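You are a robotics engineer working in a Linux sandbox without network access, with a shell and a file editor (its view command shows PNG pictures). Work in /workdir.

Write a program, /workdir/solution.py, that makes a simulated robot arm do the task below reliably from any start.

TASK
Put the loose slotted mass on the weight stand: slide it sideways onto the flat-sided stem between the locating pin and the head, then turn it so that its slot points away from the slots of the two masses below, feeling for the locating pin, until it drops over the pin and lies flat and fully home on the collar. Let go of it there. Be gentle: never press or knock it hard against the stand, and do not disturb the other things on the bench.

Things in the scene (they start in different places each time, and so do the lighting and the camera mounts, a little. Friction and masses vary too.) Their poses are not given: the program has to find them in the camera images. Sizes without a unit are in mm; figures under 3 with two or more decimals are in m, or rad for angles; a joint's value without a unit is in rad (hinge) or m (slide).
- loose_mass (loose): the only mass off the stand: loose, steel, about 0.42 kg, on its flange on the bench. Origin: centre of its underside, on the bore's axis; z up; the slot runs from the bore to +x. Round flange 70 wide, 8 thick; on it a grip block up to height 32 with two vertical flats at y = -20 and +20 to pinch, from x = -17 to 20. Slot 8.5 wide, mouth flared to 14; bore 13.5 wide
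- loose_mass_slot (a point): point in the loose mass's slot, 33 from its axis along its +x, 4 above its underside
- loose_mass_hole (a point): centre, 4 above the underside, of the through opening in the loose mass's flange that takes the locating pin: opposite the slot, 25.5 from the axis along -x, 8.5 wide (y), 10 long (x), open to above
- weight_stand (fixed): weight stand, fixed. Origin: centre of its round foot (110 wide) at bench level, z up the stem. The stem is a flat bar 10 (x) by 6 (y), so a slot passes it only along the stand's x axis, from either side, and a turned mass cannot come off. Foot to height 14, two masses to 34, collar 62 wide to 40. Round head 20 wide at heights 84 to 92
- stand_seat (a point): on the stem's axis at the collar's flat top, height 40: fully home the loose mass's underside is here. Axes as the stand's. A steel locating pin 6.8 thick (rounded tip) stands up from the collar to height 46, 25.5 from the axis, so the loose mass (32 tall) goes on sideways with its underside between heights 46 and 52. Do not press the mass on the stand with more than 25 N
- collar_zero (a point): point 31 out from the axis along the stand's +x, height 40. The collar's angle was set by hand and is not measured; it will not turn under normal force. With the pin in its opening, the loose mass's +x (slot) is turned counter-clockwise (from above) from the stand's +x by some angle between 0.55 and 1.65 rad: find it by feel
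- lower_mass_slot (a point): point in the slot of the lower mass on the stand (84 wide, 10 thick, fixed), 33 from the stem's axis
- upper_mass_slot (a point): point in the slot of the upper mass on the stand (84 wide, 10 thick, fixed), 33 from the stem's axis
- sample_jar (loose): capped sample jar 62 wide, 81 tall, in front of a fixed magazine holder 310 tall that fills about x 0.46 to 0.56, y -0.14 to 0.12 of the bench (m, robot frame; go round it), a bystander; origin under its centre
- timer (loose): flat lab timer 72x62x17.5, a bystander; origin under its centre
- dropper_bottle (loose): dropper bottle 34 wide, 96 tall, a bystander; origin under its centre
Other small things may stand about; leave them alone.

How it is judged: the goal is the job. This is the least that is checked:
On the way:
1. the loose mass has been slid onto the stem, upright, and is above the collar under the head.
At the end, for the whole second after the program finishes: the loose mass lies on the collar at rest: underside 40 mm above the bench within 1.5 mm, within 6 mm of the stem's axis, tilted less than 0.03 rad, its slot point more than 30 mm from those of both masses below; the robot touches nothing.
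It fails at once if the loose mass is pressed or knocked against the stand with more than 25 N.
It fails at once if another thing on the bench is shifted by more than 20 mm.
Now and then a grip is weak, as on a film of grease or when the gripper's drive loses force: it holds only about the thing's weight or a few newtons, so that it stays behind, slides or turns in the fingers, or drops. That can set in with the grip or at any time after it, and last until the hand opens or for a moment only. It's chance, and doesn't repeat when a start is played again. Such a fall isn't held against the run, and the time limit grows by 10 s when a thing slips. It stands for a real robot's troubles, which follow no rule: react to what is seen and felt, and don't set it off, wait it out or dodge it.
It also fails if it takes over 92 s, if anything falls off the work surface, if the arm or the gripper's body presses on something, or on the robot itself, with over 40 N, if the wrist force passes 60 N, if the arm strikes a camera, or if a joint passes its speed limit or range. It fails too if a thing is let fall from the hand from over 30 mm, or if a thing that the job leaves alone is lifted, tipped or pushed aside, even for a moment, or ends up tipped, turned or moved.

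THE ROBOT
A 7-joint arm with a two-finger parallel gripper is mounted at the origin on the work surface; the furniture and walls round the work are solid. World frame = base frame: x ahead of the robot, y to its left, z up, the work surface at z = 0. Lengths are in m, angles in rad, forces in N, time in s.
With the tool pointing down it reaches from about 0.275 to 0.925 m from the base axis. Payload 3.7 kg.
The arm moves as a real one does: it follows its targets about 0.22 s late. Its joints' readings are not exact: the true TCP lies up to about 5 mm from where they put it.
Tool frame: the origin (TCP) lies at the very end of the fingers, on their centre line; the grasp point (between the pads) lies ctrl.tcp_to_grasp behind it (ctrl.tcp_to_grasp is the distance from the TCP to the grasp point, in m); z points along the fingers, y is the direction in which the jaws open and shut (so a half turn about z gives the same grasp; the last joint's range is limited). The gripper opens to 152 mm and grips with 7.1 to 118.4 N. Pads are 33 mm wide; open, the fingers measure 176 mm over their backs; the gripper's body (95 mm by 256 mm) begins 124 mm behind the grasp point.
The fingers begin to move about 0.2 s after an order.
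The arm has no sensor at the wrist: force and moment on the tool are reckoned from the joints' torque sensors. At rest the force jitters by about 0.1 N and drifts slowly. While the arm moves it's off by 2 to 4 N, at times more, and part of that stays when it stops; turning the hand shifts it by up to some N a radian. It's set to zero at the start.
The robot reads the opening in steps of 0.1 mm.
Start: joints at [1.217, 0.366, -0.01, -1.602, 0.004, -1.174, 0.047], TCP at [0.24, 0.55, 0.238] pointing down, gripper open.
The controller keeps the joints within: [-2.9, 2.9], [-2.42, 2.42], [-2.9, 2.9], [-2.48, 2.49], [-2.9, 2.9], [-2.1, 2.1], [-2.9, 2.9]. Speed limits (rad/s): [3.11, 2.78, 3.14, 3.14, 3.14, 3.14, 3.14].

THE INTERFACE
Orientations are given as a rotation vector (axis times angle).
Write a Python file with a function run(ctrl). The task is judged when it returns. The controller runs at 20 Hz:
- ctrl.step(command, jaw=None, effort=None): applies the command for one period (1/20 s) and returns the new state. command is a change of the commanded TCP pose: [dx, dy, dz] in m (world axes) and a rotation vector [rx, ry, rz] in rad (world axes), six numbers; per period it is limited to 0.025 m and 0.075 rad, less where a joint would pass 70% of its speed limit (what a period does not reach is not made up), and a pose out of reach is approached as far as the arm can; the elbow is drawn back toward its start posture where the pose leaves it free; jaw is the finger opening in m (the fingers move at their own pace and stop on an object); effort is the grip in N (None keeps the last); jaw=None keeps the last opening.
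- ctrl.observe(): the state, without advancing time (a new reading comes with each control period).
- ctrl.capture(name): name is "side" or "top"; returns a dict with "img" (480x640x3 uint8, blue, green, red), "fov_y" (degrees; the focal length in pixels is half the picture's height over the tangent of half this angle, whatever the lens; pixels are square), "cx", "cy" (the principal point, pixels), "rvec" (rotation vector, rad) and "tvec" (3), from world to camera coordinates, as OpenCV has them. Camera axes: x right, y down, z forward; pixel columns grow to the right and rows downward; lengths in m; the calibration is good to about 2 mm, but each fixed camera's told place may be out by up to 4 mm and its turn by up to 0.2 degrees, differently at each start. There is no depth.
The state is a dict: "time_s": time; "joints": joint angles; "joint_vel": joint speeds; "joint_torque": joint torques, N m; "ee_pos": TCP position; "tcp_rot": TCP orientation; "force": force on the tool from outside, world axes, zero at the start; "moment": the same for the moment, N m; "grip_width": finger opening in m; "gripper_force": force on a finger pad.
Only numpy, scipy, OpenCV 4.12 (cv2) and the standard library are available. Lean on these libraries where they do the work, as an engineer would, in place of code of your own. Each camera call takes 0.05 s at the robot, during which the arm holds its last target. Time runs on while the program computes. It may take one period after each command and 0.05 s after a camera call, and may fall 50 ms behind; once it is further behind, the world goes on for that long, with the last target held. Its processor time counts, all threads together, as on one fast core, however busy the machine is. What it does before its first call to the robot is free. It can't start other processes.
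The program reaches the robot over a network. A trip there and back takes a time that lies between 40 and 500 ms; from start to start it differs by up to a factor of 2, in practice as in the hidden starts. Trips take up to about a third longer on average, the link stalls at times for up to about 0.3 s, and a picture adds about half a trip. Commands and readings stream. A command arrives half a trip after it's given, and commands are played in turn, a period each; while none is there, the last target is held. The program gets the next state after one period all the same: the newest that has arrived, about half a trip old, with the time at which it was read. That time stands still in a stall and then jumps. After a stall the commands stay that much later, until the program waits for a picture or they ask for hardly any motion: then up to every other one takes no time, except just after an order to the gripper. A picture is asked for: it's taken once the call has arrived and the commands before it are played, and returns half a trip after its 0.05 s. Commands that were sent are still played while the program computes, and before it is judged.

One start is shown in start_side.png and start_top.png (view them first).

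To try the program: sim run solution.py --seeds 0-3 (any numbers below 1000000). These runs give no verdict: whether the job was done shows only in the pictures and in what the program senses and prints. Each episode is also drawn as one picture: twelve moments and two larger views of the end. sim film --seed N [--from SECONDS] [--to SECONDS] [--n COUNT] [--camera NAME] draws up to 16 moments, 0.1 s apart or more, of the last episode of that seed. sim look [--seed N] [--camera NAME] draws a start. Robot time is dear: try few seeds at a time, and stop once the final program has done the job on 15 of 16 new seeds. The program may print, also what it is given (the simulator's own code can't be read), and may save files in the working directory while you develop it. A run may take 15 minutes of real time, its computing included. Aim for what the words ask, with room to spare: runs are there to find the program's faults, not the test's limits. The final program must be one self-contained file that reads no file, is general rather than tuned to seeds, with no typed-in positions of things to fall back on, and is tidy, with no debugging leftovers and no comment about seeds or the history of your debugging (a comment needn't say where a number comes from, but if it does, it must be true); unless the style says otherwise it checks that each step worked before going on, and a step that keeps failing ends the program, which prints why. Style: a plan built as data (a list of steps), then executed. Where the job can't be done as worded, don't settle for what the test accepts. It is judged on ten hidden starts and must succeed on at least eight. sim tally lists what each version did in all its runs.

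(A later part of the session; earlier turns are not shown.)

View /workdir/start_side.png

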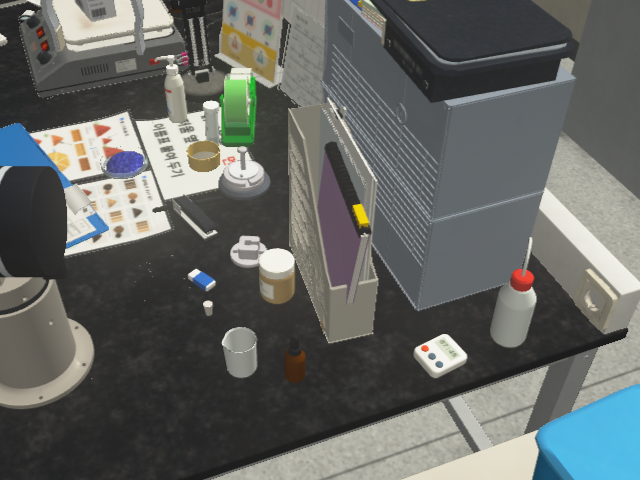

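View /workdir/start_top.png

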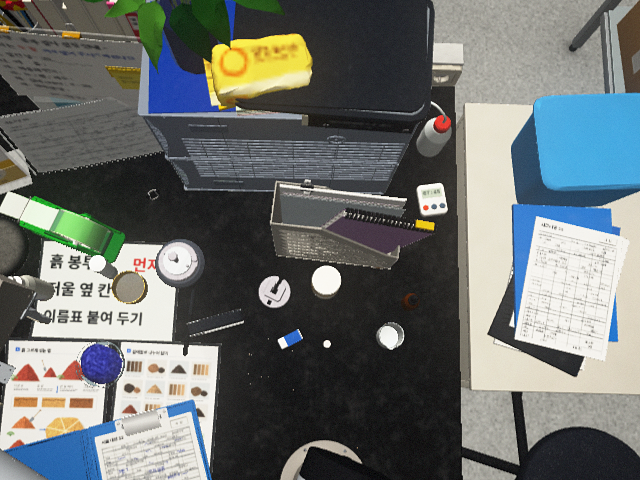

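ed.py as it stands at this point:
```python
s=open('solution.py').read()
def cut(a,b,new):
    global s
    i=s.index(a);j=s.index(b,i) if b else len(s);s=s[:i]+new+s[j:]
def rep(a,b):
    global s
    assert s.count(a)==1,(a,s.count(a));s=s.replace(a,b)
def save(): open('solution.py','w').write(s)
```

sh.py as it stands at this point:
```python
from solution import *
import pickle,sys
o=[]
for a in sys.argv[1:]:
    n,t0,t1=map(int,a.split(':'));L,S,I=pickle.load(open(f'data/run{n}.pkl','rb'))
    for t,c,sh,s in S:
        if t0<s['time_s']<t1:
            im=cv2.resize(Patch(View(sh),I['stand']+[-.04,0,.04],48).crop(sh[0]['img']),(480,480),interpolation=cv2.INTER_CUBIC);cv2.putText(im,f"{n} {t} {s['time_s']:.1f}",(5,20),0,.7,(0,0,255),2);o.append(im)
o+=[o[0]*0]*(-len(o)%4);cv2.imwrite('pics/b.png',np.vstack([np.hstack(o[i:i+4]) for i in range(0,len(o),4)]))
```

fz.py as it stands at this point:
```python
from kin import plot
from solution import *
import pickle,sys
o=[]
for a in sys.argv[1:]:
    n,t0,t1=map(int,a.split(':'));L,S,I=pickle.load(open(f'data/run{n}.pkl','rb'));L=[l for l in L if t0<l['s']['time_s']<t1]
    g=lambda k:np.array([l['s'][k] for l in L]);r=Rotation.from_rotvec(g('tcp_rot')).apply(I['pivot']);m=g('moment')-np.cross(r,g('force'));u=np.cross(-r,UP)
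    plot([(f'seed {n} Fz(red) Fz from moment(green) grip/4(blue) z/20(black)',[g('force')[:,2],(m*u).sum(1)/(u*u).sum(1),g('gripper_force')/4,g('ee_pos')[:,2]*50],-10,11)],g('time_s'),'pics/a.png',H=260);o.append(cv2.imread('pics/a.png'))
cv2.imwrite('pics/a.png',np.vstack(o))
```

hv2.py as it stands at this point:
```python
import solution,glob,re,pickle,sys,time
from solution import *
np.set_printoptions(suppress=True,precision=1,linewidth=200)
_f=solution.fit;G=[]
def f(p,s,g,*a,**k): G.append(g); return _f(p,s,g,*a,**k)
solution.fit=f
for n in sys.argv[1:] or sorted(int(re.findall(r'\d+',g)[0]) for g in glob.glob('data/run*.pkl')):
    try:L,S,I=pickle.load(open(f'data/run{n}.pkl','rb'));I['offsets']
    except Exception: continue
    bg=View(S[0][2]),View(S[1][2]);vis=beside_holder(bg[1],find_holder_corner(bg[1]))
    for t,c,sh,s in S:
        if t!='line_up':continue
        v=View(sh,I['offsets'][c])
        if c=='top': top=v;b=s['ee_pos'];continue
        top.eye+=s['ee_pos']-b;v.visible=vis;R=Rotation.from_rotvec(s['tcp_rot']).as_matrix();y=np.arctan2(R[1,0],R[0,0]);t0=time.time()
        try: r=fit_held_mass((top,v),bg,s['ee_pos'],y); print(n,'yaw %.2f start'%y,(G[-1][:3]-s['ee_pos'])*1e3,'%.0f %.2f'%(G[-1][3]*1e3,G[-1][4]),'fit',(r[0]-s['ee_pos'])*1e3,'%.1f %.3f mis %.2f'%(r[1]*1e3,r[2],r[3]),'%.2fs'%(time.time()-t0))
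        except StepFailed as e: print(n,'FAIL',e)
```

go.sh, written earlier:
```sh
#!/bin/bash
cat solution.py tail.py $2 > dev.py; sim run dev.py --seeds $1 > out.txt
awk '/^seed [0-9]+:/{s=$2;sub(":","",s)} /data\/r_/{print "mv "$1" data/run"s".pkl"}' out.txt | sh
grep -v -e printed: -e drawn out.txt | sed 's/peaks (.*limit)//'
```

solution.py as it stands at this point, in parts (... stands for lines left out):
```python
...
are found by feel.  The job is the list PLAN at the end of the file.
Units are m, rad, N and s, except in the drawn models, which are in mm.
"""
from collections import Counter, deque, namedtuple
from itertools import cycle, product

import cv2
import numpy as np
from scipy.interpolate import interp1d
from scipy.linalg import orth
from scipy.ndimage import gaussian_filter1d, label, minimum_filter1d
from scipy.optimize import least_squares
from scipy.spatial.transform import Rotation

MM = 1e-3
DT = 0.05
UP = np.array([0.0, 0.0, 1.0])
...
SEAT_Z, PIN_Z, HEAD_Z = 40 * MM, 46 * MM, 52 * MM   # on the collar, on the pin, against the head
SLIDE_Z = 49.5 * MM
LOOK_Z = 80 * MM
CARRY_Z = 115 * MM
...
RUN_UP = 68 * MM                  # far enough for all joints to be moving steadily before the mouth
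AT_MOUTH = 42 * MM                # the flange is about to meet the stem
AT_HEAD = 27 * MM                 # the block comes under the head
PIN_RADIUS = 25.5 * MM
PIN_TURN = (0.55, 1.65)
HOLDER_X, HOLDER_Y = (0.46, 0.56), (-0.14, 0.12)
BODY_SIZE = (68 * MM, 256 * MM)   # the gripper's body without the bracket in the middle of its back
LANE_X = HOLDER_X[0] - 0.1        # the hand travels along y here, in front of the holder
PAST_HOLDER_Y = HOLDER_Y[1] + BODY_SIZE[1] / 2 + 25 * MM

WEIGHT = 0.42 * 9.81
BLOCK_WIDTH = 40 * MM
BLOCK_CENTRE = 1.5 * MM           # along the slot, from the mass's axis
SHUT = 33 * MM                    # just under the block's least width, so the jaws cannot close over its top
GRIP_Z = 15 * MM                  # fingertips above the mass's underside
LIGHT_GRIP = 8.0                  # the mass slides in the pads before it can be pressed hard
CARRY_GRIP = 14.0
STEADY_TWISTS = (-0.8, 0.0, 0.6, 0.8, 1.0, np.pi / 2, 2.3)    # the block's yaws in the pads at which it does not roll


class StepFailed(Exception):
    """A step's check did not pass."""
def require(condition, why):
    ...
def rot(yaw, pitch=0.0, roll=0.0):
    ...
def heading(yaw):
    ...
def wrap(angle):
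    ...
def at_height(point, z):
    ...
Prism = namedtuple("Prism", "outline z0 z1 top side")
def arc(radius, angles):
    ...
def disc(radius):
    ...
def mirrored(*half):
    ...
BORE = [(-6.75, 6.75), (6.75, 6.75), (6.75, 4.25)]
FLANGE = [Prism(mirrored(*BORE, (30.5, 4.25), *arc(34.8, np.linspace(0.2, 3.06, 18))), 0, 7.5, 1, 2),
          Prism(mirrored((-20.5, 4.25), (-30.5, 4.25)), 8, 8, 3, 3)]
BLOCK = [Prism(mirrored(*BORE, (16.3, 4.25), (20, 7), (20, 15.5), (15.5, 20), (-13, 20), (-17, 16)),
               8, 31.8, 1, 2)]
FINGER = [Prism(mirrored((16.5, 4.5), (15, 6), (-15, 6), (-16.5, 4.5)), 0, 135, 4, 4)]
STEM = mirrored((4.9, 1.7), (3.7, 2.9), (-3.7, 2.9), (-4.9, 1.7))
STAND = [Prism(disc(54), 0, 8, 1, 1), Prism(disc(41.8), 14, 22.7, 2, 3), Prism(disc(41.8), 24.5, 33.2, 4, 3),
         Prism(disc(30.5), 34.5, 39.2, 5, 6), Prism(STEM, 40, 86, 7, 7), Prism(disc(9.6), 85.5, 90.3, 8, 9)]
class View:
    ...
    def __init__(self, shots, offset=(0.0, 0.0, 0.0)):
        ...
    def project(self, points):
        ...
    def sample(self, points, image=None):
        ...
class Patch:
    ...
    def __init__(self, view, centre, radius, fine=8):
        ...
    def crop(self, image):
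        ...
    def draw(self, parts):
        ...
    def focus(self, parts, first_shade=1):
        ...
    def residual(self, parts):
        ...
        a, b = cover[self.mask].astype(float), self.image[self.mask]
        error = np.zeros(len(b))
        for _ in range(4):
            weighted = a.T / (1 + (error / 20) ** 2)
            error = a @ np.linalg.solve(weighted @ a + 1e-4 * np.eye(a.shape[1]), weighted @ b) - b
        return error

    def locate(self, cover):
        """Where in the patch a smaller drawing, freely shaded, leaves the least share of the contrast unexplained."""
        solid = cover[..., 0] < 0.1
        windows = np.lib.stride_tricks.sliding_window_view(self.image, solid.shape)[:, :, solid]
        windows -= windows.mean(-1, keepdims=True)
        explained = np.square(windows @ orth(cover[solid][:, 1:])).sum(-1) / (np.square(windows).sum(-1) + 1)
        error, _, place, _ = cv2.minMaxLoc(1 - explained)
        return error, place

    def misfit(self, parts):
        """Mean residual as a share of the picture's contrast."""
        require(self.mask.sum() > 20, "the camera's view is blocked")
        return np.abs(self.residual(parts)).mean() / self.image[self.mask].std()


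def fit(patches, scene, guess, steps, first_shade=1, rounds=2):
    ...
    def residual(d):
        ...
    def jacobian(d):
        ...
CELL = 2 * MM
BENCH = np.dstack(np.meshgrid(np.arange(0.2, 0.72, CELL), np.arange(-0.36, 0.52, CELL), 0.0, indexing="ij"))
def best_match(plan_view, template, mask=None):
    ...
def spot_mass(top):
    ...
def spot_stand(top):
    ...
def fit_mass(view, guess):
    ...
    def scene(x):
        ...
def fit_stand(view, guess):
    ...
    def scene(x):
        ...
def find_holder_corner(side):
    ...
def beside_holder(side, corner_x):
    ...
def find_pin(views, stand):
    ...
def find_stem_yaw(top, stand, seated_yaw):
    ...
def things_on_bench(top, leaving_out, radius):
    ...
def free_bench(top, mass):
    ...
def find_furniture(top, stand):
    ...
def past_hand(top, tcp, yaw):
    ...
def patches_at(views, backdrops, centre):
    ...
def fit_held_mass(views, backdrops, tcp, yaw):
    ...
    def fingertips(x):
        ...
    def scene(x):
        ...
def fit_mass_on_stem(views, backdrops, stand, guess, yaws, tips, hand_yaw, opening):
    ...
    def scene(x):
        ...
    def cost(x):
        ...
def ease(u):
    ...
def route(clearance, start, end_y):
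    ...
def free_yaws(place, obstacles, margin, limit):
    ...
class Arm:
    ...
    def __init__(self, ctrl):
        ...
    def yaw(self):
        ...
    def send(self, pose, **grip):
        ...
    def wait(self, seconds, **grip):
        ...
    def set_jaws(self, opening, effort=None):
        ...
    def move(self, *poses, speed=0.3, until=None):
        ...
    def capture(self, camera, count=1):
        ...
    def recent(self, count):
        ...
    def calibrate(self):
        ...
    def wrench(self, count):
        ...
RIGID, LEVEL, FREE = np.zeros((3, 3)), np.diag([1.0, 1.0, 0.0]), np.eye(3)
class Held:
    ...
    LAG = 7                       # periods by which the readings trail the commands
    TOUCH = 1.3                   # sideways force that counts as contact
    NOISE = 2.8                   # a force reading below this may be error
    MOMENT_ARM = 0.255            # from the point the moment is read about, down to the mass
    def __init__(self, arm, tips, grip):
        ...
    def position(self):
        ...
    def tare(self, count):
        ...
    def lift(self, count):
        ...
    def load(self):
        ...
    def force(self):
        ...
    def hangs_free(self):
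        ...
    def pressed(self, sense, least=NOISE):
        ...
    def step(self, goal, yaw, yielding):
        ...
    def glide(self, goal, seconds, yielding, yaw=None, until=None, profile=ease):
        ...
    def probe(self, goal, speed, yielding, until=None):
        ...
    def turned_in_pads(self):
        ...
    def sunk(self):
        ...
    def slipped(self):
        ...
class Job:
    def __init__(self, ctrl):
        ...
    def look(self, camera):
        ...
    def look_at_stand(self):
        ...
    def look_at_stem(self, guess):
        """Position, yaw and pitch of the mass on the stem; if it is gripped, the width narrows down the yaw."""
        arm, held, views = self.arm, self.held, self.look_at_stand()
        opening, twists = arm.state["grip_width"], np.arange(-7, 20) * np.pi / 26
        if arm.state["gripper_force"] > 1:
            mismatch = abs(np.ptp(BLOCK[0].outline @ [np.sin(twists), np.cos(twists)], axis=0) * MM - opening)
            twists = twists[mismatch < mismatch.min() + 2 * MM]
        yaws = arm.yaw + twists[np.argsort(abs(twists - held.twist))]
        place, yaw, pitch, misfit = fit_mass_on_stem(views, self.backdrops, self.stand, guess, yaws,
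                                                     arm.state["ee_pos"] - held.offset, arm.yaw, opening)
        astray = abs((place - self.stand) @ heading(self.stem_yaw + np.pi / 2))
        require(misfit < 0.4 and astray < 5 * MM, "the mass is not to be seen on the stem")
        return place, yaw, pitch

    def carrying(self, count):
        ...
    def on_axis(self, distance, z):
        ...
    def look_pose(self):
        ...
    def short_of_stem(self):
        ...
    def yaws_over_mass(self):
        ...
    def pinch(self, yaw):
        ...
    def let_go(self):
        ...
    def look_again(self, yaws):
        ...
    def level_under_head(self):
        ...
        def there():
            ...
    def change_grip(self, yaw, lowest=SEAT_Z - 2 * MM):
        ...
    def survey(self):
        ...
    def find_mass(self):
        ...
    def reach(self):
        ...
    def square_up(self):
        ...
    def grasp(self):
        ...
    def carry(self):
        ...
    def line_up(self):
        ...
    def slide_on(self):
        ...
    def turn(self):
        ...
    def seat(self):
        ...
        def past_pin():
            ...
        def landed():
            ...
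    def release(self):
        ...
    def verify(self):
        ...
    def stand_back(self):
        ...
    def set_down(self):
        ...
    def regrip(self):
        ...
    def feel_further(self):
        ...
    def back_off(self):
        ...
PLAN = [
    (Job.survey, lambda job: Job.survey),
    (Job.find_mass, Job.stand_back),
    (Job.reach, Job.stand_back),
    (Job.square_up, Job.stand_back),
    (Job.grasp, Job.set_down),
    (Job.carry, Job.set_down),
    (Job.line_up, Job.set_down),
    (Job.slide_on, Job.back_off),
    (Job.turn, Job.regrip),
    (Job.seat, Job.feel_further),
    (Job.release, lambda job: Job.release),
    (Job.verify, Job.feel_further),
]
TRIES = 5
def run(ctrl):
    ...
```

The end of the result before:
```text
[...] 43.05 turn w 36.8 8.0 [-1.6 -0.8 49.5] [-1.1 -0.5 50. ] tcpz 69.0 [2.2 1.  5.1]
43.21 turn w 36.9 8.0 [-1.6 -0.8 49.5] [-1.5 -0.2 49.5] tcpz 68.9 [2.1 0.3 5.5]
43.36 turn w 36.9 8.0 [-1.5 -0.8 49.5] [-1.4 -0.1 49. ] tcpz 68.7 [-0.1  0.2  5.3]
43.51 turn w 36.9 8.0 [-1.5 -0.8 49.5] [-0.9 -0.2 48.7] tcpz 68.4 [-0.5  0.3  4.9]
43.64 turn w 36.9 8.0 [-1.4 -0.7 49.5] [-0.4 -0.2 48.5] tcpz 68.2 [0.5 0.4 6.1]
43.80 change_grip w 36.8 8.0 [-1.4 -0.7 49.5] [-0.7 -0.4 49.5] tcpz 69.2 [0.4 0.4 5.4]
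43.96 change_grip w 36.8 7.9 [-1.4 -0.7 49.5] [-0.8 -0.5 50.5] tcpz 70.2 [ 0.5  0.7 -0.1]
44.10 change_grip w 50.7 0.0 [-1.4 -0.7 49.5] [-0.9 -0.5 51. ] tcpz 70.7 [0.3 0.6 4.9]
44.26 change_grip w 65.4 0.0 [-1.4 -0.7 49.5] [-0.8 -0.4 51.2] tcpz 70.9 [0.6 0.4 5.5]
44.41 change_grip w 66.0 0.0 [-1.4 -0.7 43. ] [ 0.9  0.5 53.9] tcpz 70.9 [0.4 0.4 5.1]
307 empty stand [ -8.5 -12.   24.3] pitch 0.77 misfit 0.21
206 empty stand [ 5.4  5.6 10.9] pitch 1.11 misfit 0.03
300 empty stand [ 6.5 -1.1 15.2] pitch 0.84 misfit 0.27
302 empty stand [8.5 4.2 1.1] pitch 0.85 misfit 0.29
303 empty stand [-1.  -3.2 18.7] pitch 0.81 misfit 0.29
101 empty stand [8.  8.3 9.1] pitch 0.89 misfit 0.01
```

```bash
cd /workdir && python3 - <<'E'
from ed import *
rep('require(misfit < 0.4 and astray < 5 * MM, "the mass is not to be seen on the stem")','require(misfit < 0.5 and astray < 5 * MM and abs(pitch) < 0.3, "the mass is not to be seen on the stem")')
save()
E
awk 'length>120{print FILENAME": "FNR}' solution.py; md5sum solution.py | tee final.md5; ./go.sh 400-403 | tee f1.txt
```

```text
f93a3f930381301cb4527adf4ae18a99  solution.py
seed 400: stopped at 92.01 s: out of time (92.01 s, 5.76 s of it while the program computed)
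  : {'wrist_N': 24.6, 'joint_speed': 0.25}
      held: mass-tcp [ -4.9  -15.56 -23.68] ahead 0.4 pitch -0.283 misfit 0.85
    line_up failed at 22.4 s: the mass is not to be seen in the hand
      held: mass-tcp [ -7.51  -6.12 -13.12] ahead -8.7 pitch 0.046 misfit 0.36
    slide_on failed at 53.1 s: the mass is jammed
      held: mass-tcp [-16.    -9.04 -24.39] ahead -9.6 pitch 0.222 misfit 0.66
    line_up failed at 57.4 s: the mass is not to be seen in the hand
      held: mass-tcp [-13.26 -10.81 -21.77] ahead -9.5 pitch 0.124 misfit 0.51
    line_up failed at 73.4 s: the mass is not to be seen in the hand
      held: mass-tcp [-12.95 -10.94 -21.05] ahead -9.3 pitch 0.089 misfit 0.58
    line_up failed at 89.7 s: the mass is not to be seen in the hand
    data/r_443130.pkl stand [474.21 299.01] yaw -0.39 seat 0.50 swing [-2.1  2.1] wall 0.630 pivot [-43.46  55.72  42.87]
    reach 5.3; square_up 12.0; grasp 19.1; carry 22.0; set_down 28.9; grasp 34.9; carry 37.7; line_up 41.5; slide_on 53.1 Fxy 12.7 Fz -1.7..5.8 end [-34.39   6.61  49.14] doff [1.21 6.4  0.  ]
    back_off 56.7 Fxy 7.9 Fz -1.0..1.9 end [-83.91  -9.3   82.59] doff [-1.31  0.27  0.  ]
    set_down 63.8; grasp 69.9; carry 73.1; set_down 80.0; grasp 86.0; carry 89.2; set_down 91.9;
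seed 401: ran (51.34 s, 2.79 s of it while the program computed)
  : {'wrist_N': 24.7, 'joint_speed': 0.2}
      held: mass-tcp [ -0.83   3.33 -14.17] ahead -4.2 pitch 0.005 misfit 0.11
      on stem [-1.12 -0.89 50.52] guess [-0.91 -0.5  51.65] yaw 0.55 reckoned 0.52 pitch 0.032 misfit 0.09 width 48.5 hand -0.28
      on stem [ 0.43  0.57 39.98] guess [ 0.  0. 41.] yaw 1.10 reckoned 1.12 pitch -0.003 misfit 0.10 width 64.5 hand 0.29
    The mass is seated on the collar.
    data/r_297232.pkl stand [525.96 281.91] yaw 0.35 seat 1.12 swing [-0.73  0.53] wall 0.628 pivot [-43.09   7.23  27.81]
    reach 5.2; grasp 10.9; carry 14.0; line_up 17.4; slide_on 27.3 Fxy 0.2 Fz -0.0..0.0 end [-0.56 -0.21 49.5 ] doff [0. 0. 0.]
    turn 28.9 Fxy 5.7 Fz -0.4..4.1 end [-0.96 -0.6  49.58] doff [0. 0. 0.]
    change_grip 36.8 Fxy 4.7 Fz -4.2..8.3 end [-0.91 -0.5  51.65] doff [0. 0. 0.]
    turn 40.5 Fxy 0.6 Fz -0.1..0.0 end [ 0.05  0.06 49.66] doff [0. 0. 0.]
    seat 45.4 Fxy 1.8 Fz -0.1..4.8 end [ 0.2   0.08 40.25] doff [0. 0. 0.]
    release 49.1 Fxy 1.5 Fz 0.1..7.3 end [-59.48  99.11 221.01] doff [0. 0. 0.]
seed 402: ran (56.43 s, 3.03 s of it while the program computed)
  : {'wrist_N': 25.07, 'joint_speed': 0.23}
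      held: mass-tcp [ -1.69   7.24 -23.03] ahead -3.4 pitch -0.006 misfit 0.11
    line_up failed at 14.2 s: the mass has slipped in the fingers
      held: mass-tcp [ -1.6    6.76 -22.1 ] ahead -3.2 pitch -0.013 misfit 0.09
      on stem [ 0.31 -0.06 40.  ] guess [ 0.  0. 41.] yaw 0.70 reckoned 0.72 pitch -0.009 misfit 0.10 width 56.0 hand 0.72
    The mass is seated on the collar.
    data/r_379509.pkl stand [477.94 322.03] yaw 0.00 seat 0.72 swing [-2.1  2.1] wall 0.626 pivot [ -74.08   55.94 -130.77]
    reach 5.3; grasp 11.1; carry 13.8; set_down 20.4; grasp 26.6; carry 29.3; line_up 32.7; slide_on 42.5 Fxy 0.2 Fz -0.0..0.0 end [-0.84  0.   49.5 ] doff [0. 0. 0.]
    turn 45.9 Fxy 2.0 Fz -0.4..0.0 end [ 0.18 -0.02 49.63] doff [0. 0. 0.]
    seat 50.4 Fxy 4.6 Fz -0.1..3.2 end [ 0.12  0.09 40.7 ] doff [0. 0. 0.]
    release 54.1 Fxy 1.3 Fz 0.2..6.3 end [-58.81  98.28 218.99] doff [0. 0. 0.]
seed 403: ran (53.72 s, 2.67 s of it while the program computed)
  : {'wrist_N': 21.14, 'joint_speed': 0.4}
      held: mass-tcp [ -3.66   1.7  -14.94] ahead -7.7 pitch 0.010 misfit 0.19
      on stem [-0.78 -0.77 40.12] guess [ 0.  0. 41.] yaw 1.44 reckoned 1.45 pitch 0.005 misfit 0.11 width 56.0 hand 1.45
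    The mass is seated on the collar.
    data/r_487625.pkl stand [471.46 325.54] yaw 0.32 seat 1.45 swing [-2.1  2.1] wall 0.630 pivot [ 32.75   7.17 222.29]
    reach 6.3; square_up 12.8; grasp 19.2; carry 24.7; line_up 28.3; slide_on 38.2 Fxy 3.1 Fz -1.5..0.7 end [-0.79 -0.25 49.5 ] doff [0. 0. 0.]
    turn 43.2 Fxy 14.1 Fz -0.2..10.0 end [ 0.44  0.84 49.61] doff [-0.22 -0.09  0.  ]
    seat 47.7 Fxy 7.1 Fz -1.4..5.7 end [-0.8  -0.44 40.39] doff [-0.64 -1.02  0.  ]
    release 51.5 Fxy 3.3 Fz 0.5..16.7 end [-59.13  99.08 227.13] doff [0. 0. 0.]
4 run
```

```bash
cd /workdir && cp solution.py v9.py && python3 sh.py 400:21:23 400:37:39 402:13:15 402:29:31; python3 - <<'E'
import pickle,numpy as np
np.set_printoptions(suppress=True,precision=1,linewidth=200)
L,S,J=pickle.load(open('data/run402.pkl','rb'))
for i,l in enumerate(L):
    t=l['s']['time_s']
    if (7.3<t<9.2 and i%2==0) or 12.6<t<14 or 28.2<t<29.4: print('%.2f'%t,l['tag'],l['k'],'w %.1f'%(l['s']['grip_width']*1e3),'%.1f'%l['s']['gripper_force'],'z %.1f'%(l['s']['ee_pos'][2]*1e3),l['s']['force'])
E
```

View /workdir/pics/b.png

```text
7.31 grasp {} w 66.0 0.0 z 30.5 [ 1.3  2.8 -0.2]
7.41 grasp {} w 66.0 0.0 z 23.4 [1.5 3.7 0.2]
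7.51 grasp {} w 66.0 0.0 z 19.0 [-1.6  2.3 -1.1]
7.62 grasp {} w 66.0 0.0 z 17.0 [0.1 2.5 0.9]
7.70 grasp {} w 66.0 0.0 z 16.5 [-0.6  2.2  1.2]
7.81 grasp {'jaw': 0.033, 'effort': 14.0} w 66.0 0.0 z 16.2 [-0.1  2.9  1.3]
7.91 grasp {} w 66.0 0.0 z 16.0 [-0.   3.   1.6]
8.00 grasp {} w 66.0 0.0 z 15.9 [-0.5  3.2  0.2]
8.11 grasp {} w 63.5 0.0 z 15.7 [-0.2  2.2  0.3]
8.22 grasp {} w 43.3 1.1 z 15.5 [ 0.5 -0.5  0.1]
8.31 grasp {} w 39.9 14.0 z 15.5 [-2.9  2.6 12.2]
8.41 grasp {} w 39.9 14.0 z 15.5 [-6.2  2.5 21.9]
8.52 grasp {} w 39.9 14.0 z 15.4 [-7.6  1.5 23. ]
8.62 grasp {} w 39.9 14.0 z 15.4 [-7.9  1.1 23.5]
8.71 grasp {} w 39.9 14.0 z 15.3 [-4.3  2.7 23.4]
8.81 grasp {} w 39.9 14.0 z 15.3 [-5.7  4.  24.3]
8.92 grasp {} w 39.9 14.0 z 15.4 [ 0.5  4.4 -6.1]
9.02 grasp {} w 39.9 14.0 z 16.9 [ 0.4  4.4 -5.8]
9.11 grasp {} w 39.9 14.0 z 19.7 [ 0.4  3.8 -4.2]
12.61 carry {} w 39.9 14.0 z 128.4 [ 1.5  5.7 -3.3]
12.66 carry {} w 39.9 14.0 z 123.7 [-1.1  5.4 -4.5]
12.71 carry {} w 39.9 14.0 z 118.6 [-0.8  3.8 -5.5]
12.75 carry {} w 39.9 14.0 z 114.5 [-0.6  1.2 -4.1]
12.82 carry {} w 39.9 14.0 z 109.1 [-0.9  2.6 -5.3]
12.86 carry {} w 39.9 14.0 z 106.3 [ 1.4  4.7 -4.7]
12.91 carry {'effort': np.float64(14.0)} w 39.9 14.0 z 103.4 [ 0.5  2.4 -5.6]
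12.96 carry {'effort': np.float64(13.5)} w 39.9 14.0 z 100.9 [ 3.5  3.  -5.2]
13.01 carry {'effort': np.float64(13.0)} w 39.9 14.0 z 99.2 [ 0.5  2.4 -6.2]
13.06 carry {'effort': np.float64(12.5)} w 39.9 13.5 z 98.2 [ 0.9  3.2 -4.1]
13.12 carry {'effort': np.float64(12.0)} w 39.9 13.0 z 97.5 [ 1.3  3.9 -4. ]
13.15 carry {'effort': np.float64(11.5)} w 39.9 12.5 z 97.3 [ 1.3  4.  -4. ]
13.20 carry {'effort': np.float64(11.0)} w 39.9 12.0 z 97.0 [ 0.6  3.9 -3.9]
13.26 carry {'effort': np.float64(10.5)} w 39.9 11.5 z 96.8 [ 1.1  3.6 -4.9]
13.31 carry {'effort': np.float64(10.0)} w 39.9 11.0 z 96.7 [ 1.9  2.6 -5. ]
13.37 carry {'effort': np.float64(9.5)} w 39.9 10.5 z 96.5 [ 1.2  3.6 -5.2]
13.41 carry {'effort': np.float64(9.0)} w 39.9 10.0 z 96.3 [ 1.7  2.9 -5.4]
13.46 carry {'effort': np.float64(8.5)} w 39.9 9.5 z 96.2 [ 1.8  2.7 -5.9]
13.52 carry {'effort': np.float64(8.0)} w 39.9 9.0 z 96.1 [ 1.7  2.4 -5.1]
13.56 carry {} w 39.9 8.5 z 96.0 [ 0.1  4.  -5. ]
13.62 carry {} w 39.9 8.0 z 95.9 [-0.2  3.4 -5.3]
13.67 carry {} w 39.9 8.0 z 95.8 [ 0.1  4.  -4.6]
13.72 carry {} w 39.9 8.0 z 95.8 [ 0.1  3.2 -5.1]
13.76 carry {} w 39.9 8.0 z 95.8 [ 0.4  3.8 -4.8]
13.82 carry {} w 39.9 8.0 z 95.8 [ 0.3  3.4 -5.1]
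28.22 carry {} w 39.9 14.0 z 113.1 [ 0.8  3.  -6.8]
28.26 carry {} w 39.9 14.0 z 109.6 [-0.5  5.8 -6.8]
28.30 carry {} w 39.9 14.0 z 106.7 [-0.   3.  -5.4]
28.36 carry {'effort': np.float64(14.0)} w 39.9 14.0 z 103.5 [ 0.3  4.1 -5.4]
28.41 carry {'effort': np.float64(13.5)} w 39.9 14.0 z 101.2 [-0.5  3.6 -6.2]
28.47 carry {'effort': np.float64(13.0)} w 39.9 14.0 z 99.2 [-0.7  3.7 -5.7]
28.51 carry {'effort': np.float64(12.5)} w 39.9 13.5 z 98.3 [-0.2  4.  -5.2]
28.57 carry {'effort': np.float64(12.0)} w 39.9 13.0 z 97.6 [-0.8  2.6 -5.4]
28.61 carry {'effort': np.float64(11.5)} w 39.9 12.5 z 97.3 [ 0.1  3.  -4.8]
28.66 carry {'effort': np.float64(11.0)} w 39.9 12.0 z 97.0 [ 0.2  3.3 -4.7]
28.71 carry {'effort': np.float64(10.5)} w 39.9 11.5 z 96.8 [ 0.4  2.7 -4.1]
28.76 carry {'effort': np.float64(10.0)} w 39.9 11.0 z 96.6 [ 0.9  3.6 -4.5]
28.81 carry {'effort': np.float64(9.5)} w 39.9 10.5 z 96.5 [ 0.5  3.4 -5.3]
28.86 carry {'effort': np.float64(9.0)} w 39.9 10.0 z 96.3 [ 1.9  2.  -5.7]
28.92 carry {'effort': np.float64(8.5)} w 39.9 9.5 z 96.1 [ 1.1  2.  -4.9]
28.97 carry {'effort': np.float64(8.0)} w 39.9 9.0 z 95.9 [ 1.2  1.5 -5.1]
29.01 carry {} w 39.9 8.5 z 95.8 [ 0.6  1.3 -5. ]
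29.06 carry {} w 40.0 8.0 z 95.7 [ 1.5  0.5 -5.4]
29.12 carry {} w 39.9 8.0 z 95.7 [ 0.3  2.6 -0.8]
29.16 carry {} w 39.9 8.0 z 95.5 [-1.2  0.7 -8.6]
29.21 carry {} w 39.9 8.0 z 95.6 [-1.7  2.1 -6. ]
29.26 carry {} w 39.9 8.0 z 95.7 [-0.7  3.1 -5.4]
```

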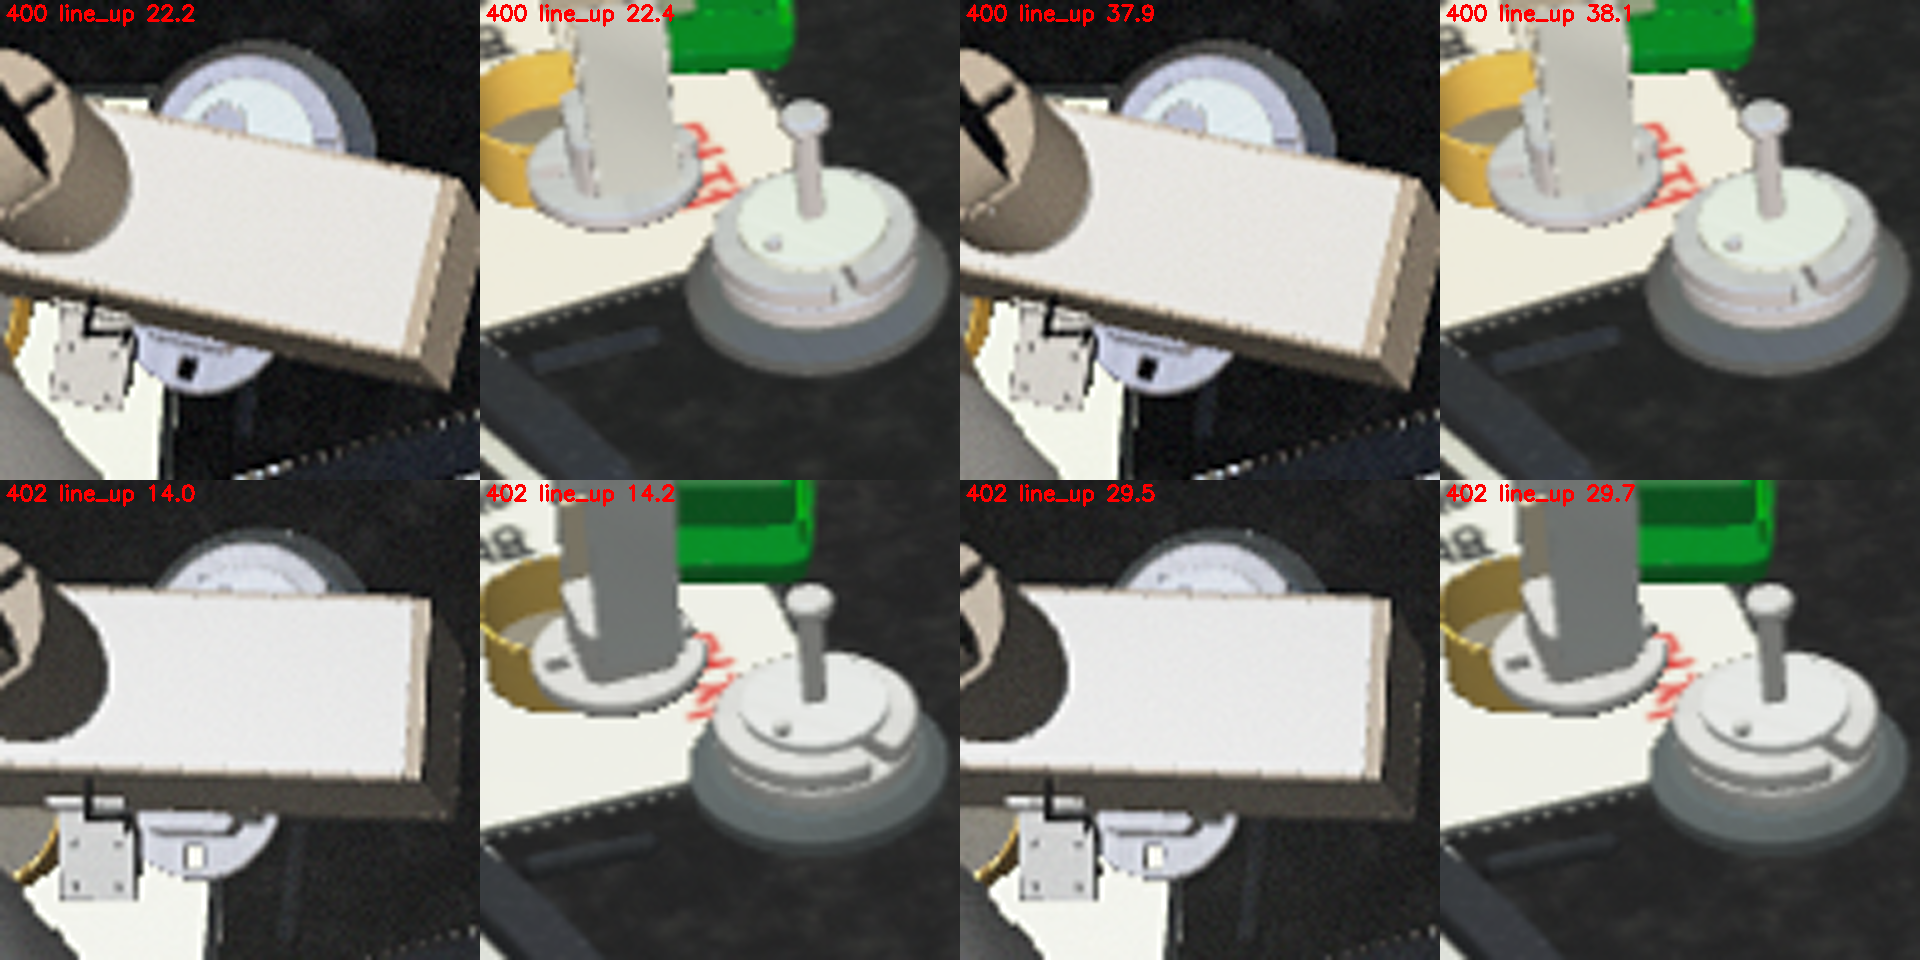

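```bash
cd /workdir && python3 - <<'E'
import pickle,numpy as np,glob,re
np.set_printoptions(suppress=True,precision=1,linewidth=200)
for n in sorted(int(re.findall(r'\d+',g)[0]) for g in glob.glob('data/run*.pkl')):
    if n<100 and n not in(2,3,5,7,10,13,14,15): continue
    L,S,J=pickle.load(open(f'data/run{n}.pkl','rb'));tg=tr=0;o=[]
    for i in range(3,len(L)-3):
        l=L[i];s=l['s'];t=s['time_s']
        if s['gripper_force']>5 and L[i-1]['s']['gripper_force']<=5: tg=t
        if l['k'].get('effort')==8 and l['tag']=='carry': tr=t
        F=np.array([x['s']['force'][2] for x in L[i-2:i+3]]);G=np.array([x['s']['gripper_force'] for x in L[i-2:i+3]]);W=np.array([x['s']['grip_width']*1e3 for x in L[i-2:i+3]])
        if l['tag'] in('grasp','carry','line_up','slide_on') and t-tg>1.0 and G[0]>5 and G[4]>5 and (F[2]-F[3]>4.2 or abs(G[2]-(G[1]+G[3])/2)>.8 or W[2]>max(W[1],W[3])+.05): o.append('%s t%.2f grip+%.1f ramp%+.2f F%s G%s W%s'%(l['tag'],t,t-tg,t-tr,F,G,W))
    if o: print(n,len(o),*o[:4],sep='\n   ')
E
```

```bash
cd /workdir && grep -n "def fit_held_mass" -A34 solution.py; python3 fz.py 402:8:16 202:24:34 204:8:19 10:8:19
```

View /workdir/pics/a.png

```text
10
   1
   carry t14.07 grip+5.9 ramp+0.10 F[-2.8 -3.  -2.7  0.1 -2.9] G[9.  8.5 8.  8.  8. ] W[39.9 39.9 40.  39.9 39.9]
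103
   1
   carry t14.12 grip+5.8 ramp+0.19 F[ -5.2  -4.7  -5.  -11.7  -4.6] G[8.5 8.5 8.  8.  8. ] W[39.9 39.9 39.9 39.9 39.9]
204
   1
   carry t16.78 grip+7.8 ramp+0.11 F[-2.8 -2.7 -3.6  0.7 -2.1] G[9.  8.5 8.  8.  8. ] W[39.9 39.9 40.  39.9 39.9]
206
   1
   grasp t18.43 grip+2.7 ramp+18.43 F[-2.4 -3.8 -0.5 -4.8 -5.9] G[14. 14. 14. 14. 14.] W[39.9 39.9 39.9 39.9 39.9]
301
   1
   slide_on t29.56 grip+20.3 ramp+11.87 F[0.5 1.6 1.1 1.  1.1] G[8. 8. 8. 8. 8.] W[40.  40.1 40.2 40.1 40.1]
307
   1
   slide_on t28.98 grip+19.9 ramp+11.98 F[-3.9 -3.4 -3.6 -4.  -4.2] G[8. 8. 8. 8. 8.] W[39.9 39.9 40.  39.9 39.9]
402
   2
   carry t29.06 grip+5.2 ramp+0.09 F[-5.1 -5.  -5.4 -0.8 -8.6] G[9.  8.5 8.  8.  8. ] W[39.9 39.9 40.  39.9 39.9]
   carry t29.12 grip+5.3 ramp+0.15 F[-5.  -5.4 -0.8 -8.6 -6. ] G[8.5 8.  8.  8.  8. ] W[39.9 40.  39.9 39.9 39.9]
403
   1
   carry t24.44 grip+8.0 ramp+0.00 F[-4.2 -4.2 -4.2 -5.1 -3.9] G[12.  12.  12.  10.   9.5] W[39.9 39.9 39.9 39.9 39.9]
```

```text
349:def fit_held_mass(views, backdrops, tcp, yaw):
350-    """Position of the held mass, how far it is ahead of the fingers, its pitch, and the worse view's misfit."""
351-    top, side = views
352-    turn = rot(yaw)
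353-    near = turn[:, 1] * 26 * MM * np.sign((side.eye - tcp) @ turn[:, 1])
354-
355-    def fingertips(x):
356-        return at_height(x[:3] - x[3] * turn[:, 0], tcp[2])
357-
358-    def scene(x):
359-        mass, tips = (x[:3], rot(yaw, x[4])), fingertips(x)
360-        return [(FLANGE, *mass), (FINGER, tips - near, turn), (BLOCK, *mass), (FINGER, tips + near, turn)]
361-
362-    wide, patch = Patch(side, tcp - 5 * MM * UP, 34), Patch(side, tcp, 24)
363-    metres_per_pixel = np.linalg.inv((side.project(tcp + np.eye(3)[:2] * MM) - side.project(tcp)).T) * MM
364-    starts = []
365-    for ahead, pitch in product(np.arange(-12, 13, 3) * MM, (-0.3, -0.15, 0, 0.15, 0.3)):
366-        x = np.r_[tcp + turn @ [ahead, 0, -GRIP_Z], ahead, pitch]
367-        error, place = wide.locate(patch.draw(scene(x)))
368-        x[:2] += metres_per_pixel @ (wide.corner + place - patch.corner)
369-        starts.append((error, *x))
370-    x = np.array(min(starts)[1:])
371-
372-    top.visible = past_hand(top, fingertips(x), yaw)
373-    patches = patches_at(views, backdrops, x[:3] + 10 * MM * UP)
374-    sight = np.r_[x[:3] - side.eye, 0, 0] / (x[2] - side.eye[2])
375-    x = min((x + sight * rise * MM for rise in range(-14, 7, 2)), key=lambda x: patches[0].misfit(scene(x)))
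376-    x = fit(patches, scene, x, [0.4 * MM] * 4 + [0.015])
377-    return x[:3], x[3], x[4], max(patch.misfit(scene(x)) for patch in patches)
378-
379-
380-def fit_mass_on_stem(views, backdrops, stand, guess, yaws, tips, hand_yaw, opening):
381-    """Position, yaw and pitch of the mass on the stem, and the side view's misfit.
382-
383-    `yaws` are the yaws to try, the expected one first.
```

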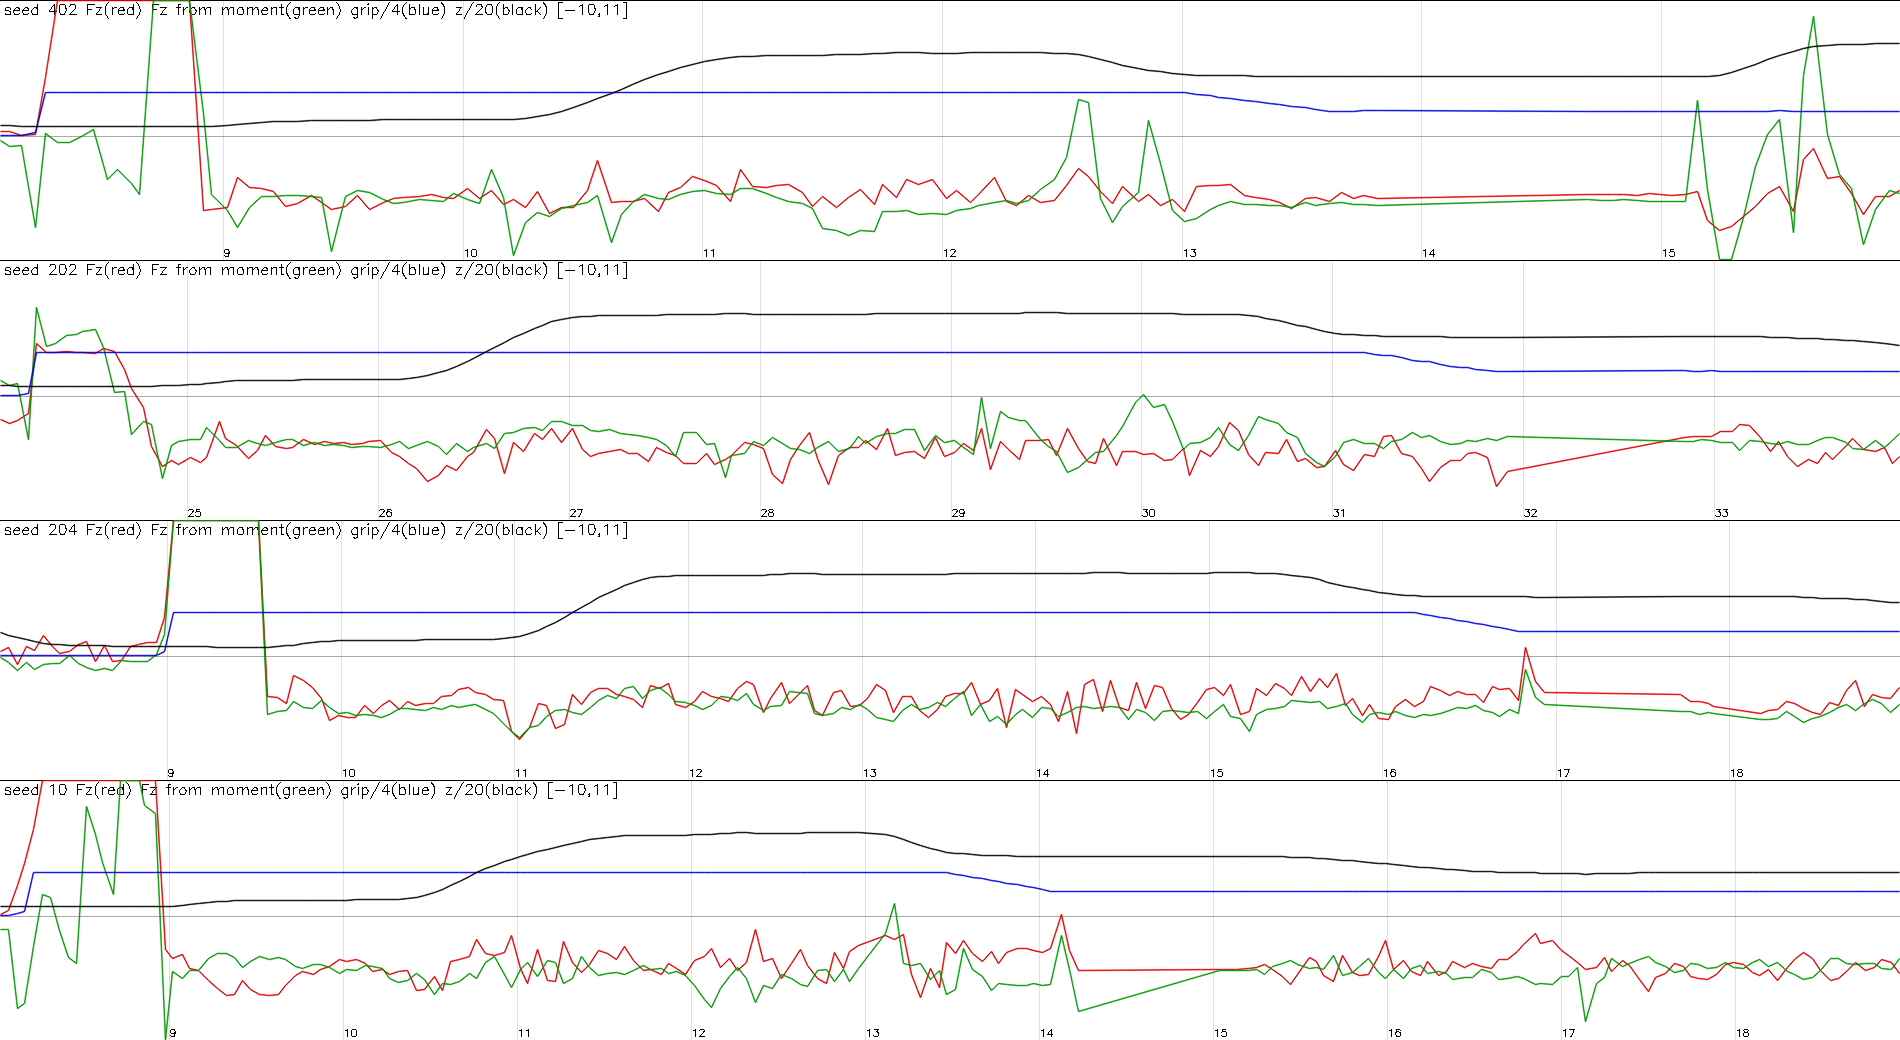

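```bash
cd /workdir && python3 - <<'E'
from ed import *
cut('''    def locate(self, cover):''','''    def misfit(self, parts):''','''    def locate(self, cover):
        """How much a smaller drawing, freely shaded, at best improves on the bare backdrop, and where."""
        drawn = cover[..., 0] < 0.99
        image, backdrop = (sliding_window_view(a, drawn.shape)[:, :, drawn] for a in (self.image, self.backdrop))
        rest, shades = image - backdrop * cover[drawn][:, 0], orth(cover[drawn][:, 1:])
        gain = abs(image - backdrop).sum(-1) - abs(rest - rest @ shades @ shades.T).sum(-1)
        _, best, _, place = cv2.minMaxLoc(gain)
        return best, place

''')
rep("import numpy as np\n","import numpy as np\nfrom numpy.lib.stride_tricks import sliding_window_view\n")
rep('''Patch(side, tcp, 24)
''','''Patch(side, tcp, 24)
    wide.backdrop = wide.crop(backdrops[1].grey)
''')
rep("        error, place = wide.locate","        gain, place = wide.locate")
rep("starts.append((error, *x))","starts.append((gain, *x))")
rep("x = np.array(min(starts)[1:])","x = np.array(max(starts)[1:])")
rep("LIGHT_GRIP = 8.0 ","LIGHT_GRIP = 9.0 ")
save()
E
OMP_NUM_THREADS=1 OPENBLAS_NUM_THREADS=1 python3 hv2.py
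```

```text
0 yaw -0.21 start [ -1.8   6.5 -15. ] -6 0.00 fit [ -1.9   5.7 -14.6] -6.0 0.007 mis 0.12 0.36s
1 yaw 0.42 start [ -1.9   2.5 -17. ] -6 0.00 fit [ -3.5   1.3 -15.9] -6.0 0.033 mis 0.20 0.39s
2 yaw -0.26 start [ -1.    9.9 -15. ] -6 0.00 fit [ -1.4  10.1 -15.3] -6.9 -0.006 mis 0.11 0.36s
3 yaw 0.23 start [ -2.2  -2.8 -15. ] -6 0.00 fit [ -3.   -1.5 -15.8] -6.8 0.010 mis 0.12 0.37s
4 yaw -0.16 start [ -1.8   3.6 -15. ] -3 0.00 fit [ -1.8   3.1 -15.3] -2.5 0.013 mis 0.12 0.46s
5 yaw -0.03 start [ -0.8   6.6 -15. ] -3 0.00 fit [ -0.9   6.3 -14. ] -3.5 0.004 mis 0.16 0.32s
6 yaw -0.13 start [ -1.7   6.8 -13. ] -6 0.00 fit [ -1.1   8.  -15.3] -6.0 0.000 mis 0.12 0.35s
7 yaw -0.19 start [ -4.5   5.1 -13. ] -6 0.00 fit [ -4.2   6.6 -14.8] -4.5 0.002 mis 0.18 0.34s
8 yaw 0.30 start [ -0.    1.4 -15. ] -3 0.00 fit [ -0.6   1.  -14.7] -4.1 0.000 mis 0.15 0.32s
9 yaw 0.25 start [  0.    3.4 -15. ] -6 0.00 fit [ -0.7   3.7 -16. ] -4.4 0.018 mis 0.14 0.52s
9 yaw 0.26 start [  0.    3.4 -15. ] -6 0.00 fit [ -1.    4.1 -15.8] -5.0 0.014 mis 0.15 0.39s
10 yaw -0.09 start [  2.7   8.2 -19. ] 0 0.00 fit [  2.8   7.8 -19.8] -0.2 -0.009 mis 0.13 0.36s
11 yaw -0.31 start [ -2.5   8.4 -13. ] -3 0.00 fit [ -2.6   8.3 -14.2] -3.1 -0.003 mis 0.16 0.38s
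12 yaw -0.14 start [ -4.    7.4 -15. ] -6 0.00 fit [ -4.1   8.8 -16.3] -5.6 0.001 mis 0.18 0.39s
13 yaw -0.16 start [ -1.8   6.7 -15. ] -6 0.00 fit [ -1.6   6.1 -14.3] -6.8 0.000 mis 0.17 0.40s
14 yaw 0.33 start [ -4.4   1.6 -13. ] -6 0.00 fit [ -5.    2.5 -15.1] -5.5 0.011 mis 0.18 0.40s
15 yaw -0.37 start [ -2.3   5.1 -13. ] -6 0.00 fit [ -1.3   7.8 -16.8] -4.8 0.004 mis 0.22 0.37s
100 yaw -0.30 start [ -1.1   0.1 -15. ] -3 0.00 fit [ -1.4   0.3 -15.6] -1.9 0.008 mis 0.12 0.40s
101 yaw 0.16 start [ -2.7   0.1 -13. ] -3 0.00 fit [ -3.2   1.8 -15. ] -4.5 0.015 mis 0.14 0.47s
101 yaw 0.16 start [ -2.7   0.1 -13. ] -3 0.00 fit [ -3.1   1.2 -13.6] -4.6 0.011 mis 0.15 0.33s
102 yaw -0.10 start [ -2.   -0.3 -13. ] -6 0.00 fit [ -1.8   0.9 -14.9] -5.7 0.012 mis 0.13 0.37s
103 yaw 0.32 start [  1.9  12.5 -17. ] 0 0.00 fit [  1.8  12.3 -17.1] 0.9 0.011 mis 0.13 0.47s
200 yaw -0.19 start [ -2.2   6.3 -17. ] -6 0.00 fit [ -2.    5.2 -17. ] -4.4 0.004 mis 0.13 0.31s
201 yaw 0.14 start [ -2.3   8.7 -15. ] -6 0.00 fit [ -2.    8.4 -15.8] -6.6 0.015 mis 0.13 0.34s
201 yaw 0.14 start [ -0.5   7.8 -15. ] -6 0.00 fit [ -1.4   8.9 -15.6] -6.7 0.013 mis 0.13 0.37s
202 yaw 0.30 start [ -2.    5.3 -21. ] -6 0.00 fit [ -1.8   5.7 -21.2] -6.6 -0.019 mis 0.17 0.40s
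203 yaw -0.13 start [ -3.5   7.5 -13. ] -6 0.00 fit [ -1.7   7.1 -13.9] -4.0 0.006 mis 0.14 0.40s
203 yaw -0.13 start [ -1.6   6.7 -13. ] -6 0.00 fit [ -1.7   6.5 -12.6] -4.3 -0.008 mis 0.13 0.37s
204 yaw -0.18 start [ -0.8   4.8 -19. ] -6 0.00 fit [ -0.6   5.3 -19.8] -5.3 -0.023 mis 0.16 0.33s
205 yaw -0.21 start [ -1.2   4.6 -11. ] -3 0.00 fit [ -1.5   6.5 -13.4] -3.5 -0.000 mis 0.16 0.38s
206 yaw -0.04 start [ -2.    5.7 -15. ] -6 0.00 fit [ -1.1   5.3 -15.2] -4.3 0.012 mis 0.20 0.40s
207 yaw 0.14 start [ -6.1   1.6 -13. ] -3 0.00 fit [ -6.1   2.5 -15. ] -3.2 0.033 mis 0.22 0.35s
300 yaw -0.11 start [ -0.8   2.6 -13. ] -6 0.00 fit [ -1.2   4.  -14.3] -4.7 0.004 mis 0.13 0.35s
301 yaw 0.50 start [ -4.    0.8 -13. ] -6 0.00 fit [ -3.1   1.4 -14.3] -5.2 0.008 mis 0.14 0.37s
302 yaw 0.17 start [ -0.9   1.2 -13. ] -6 0.00 fit [ -0.6   1.1 -14.2] -5.8 -0.003 mis 0.13 0.36s
303 yaw -0.09 start [ -3.2   2.9 -15. ] -6 0.00 fit [ -3.5   3.9 -15.3] -7.0 0.015 mis 0.14 0.34s
303 yaw -0.09 start [ -2.9   3.5 -13. ] -6 0.00 fit [ -2.9   4.2 -14.9] -6.6 0.016 mis 0.13 0.41s
304 yaw 0.16 start [  0.9   5.1 -15. ] -3 0.00 fit [  0.    4.7 -14.3] -2.1 0.011 mis 0.14 0.43s
305 yaw 0.11 start [ -2.4   0.8 -11. ] -3 0.00 fit [ -3.2   1.3 -11.6] -5.4 0.004 mis 0.19 0.39s
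305 yaw 0.11 start [ -1.7   3.5 -13. ] -3 0.00 fit [ -2.    3.  -12.8] -5.1 0.008 mis 0.14 0.41s
306 yaw 0.36 start [ -1.8   1.9 -15. ] -3 0.00 fit [ -1.1   1.7 -14.3] -2.8 0.006 mis 0.13 0.37s
307 yaw 0.44 start [ -3.    4.8 -15. ] -9 0.00 fit [ -3.3   3.6 -14.4] -7.4 0.007 mis 0.25 0.51s
400 yaw -0.19 start [ -0.9   2.9 -13. ] -6 0.00 fit [ -3.    4.8 -14.8] -8.3 0.038 mis 0.28 0.41s
400 yaw -0.19 start [ -0.9   2.9 -13. ] -6 0.00 fit [ -3.1   5.  -14.8] -8.4 0.037 mis 0.28 0.43s
400 yaw -0.39 start [ -5.1   6.1 -13. ] -9 0.15 fit [ -5.8   7.8 -14.5] -10.5 0.102 mis 0.29 0.39s
400 yaw -0.39 start [ -6.2   6.3 -13. ] -12 0.15 fit [ -5.4   7.6 -14.5] -10.9 0.104 mis 0.29 0.39s
400 yaw -0.39 start [ -0.6   4.1 -13. ] -6 0.00 fit [ -2.    5.8 -14.6] -6.6 0.016 mis 0.31 0.44s
400 yaw -0.39 start [ -0.6   4.1 -13. ] -6 0.00 fit [ -1.9   6.4 -15.2] -7.0 0.012 mis 0.32 0.39s
401 yaw 0.35 start [  0.3   1.9 -13. ] -3 0.00 fit [ -0.8   3.3 -14.1] -4.1 0.004 mis 0.12 0.42s
402 yaw 0.00 start [ -1.6   7.4 -23. ] -3 0.00 fit [ -1.7   7.2 -23. ] -3.4 -0.006 mis 0.11 0.41s
402 yaw 0.00 start [ -1.6   7.4 -23. ] -3 0.00 fit [ -1.6   6.8 -22.1] -3.2 -0.013 mis 0.09 0.43s
403 yaw 0.32 start [ -2.8   2.  -15. ] -9 0.00 fit [ -3.7   1.7 -14.9] -7.7 0.010 mis 0.19 0.38s
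```

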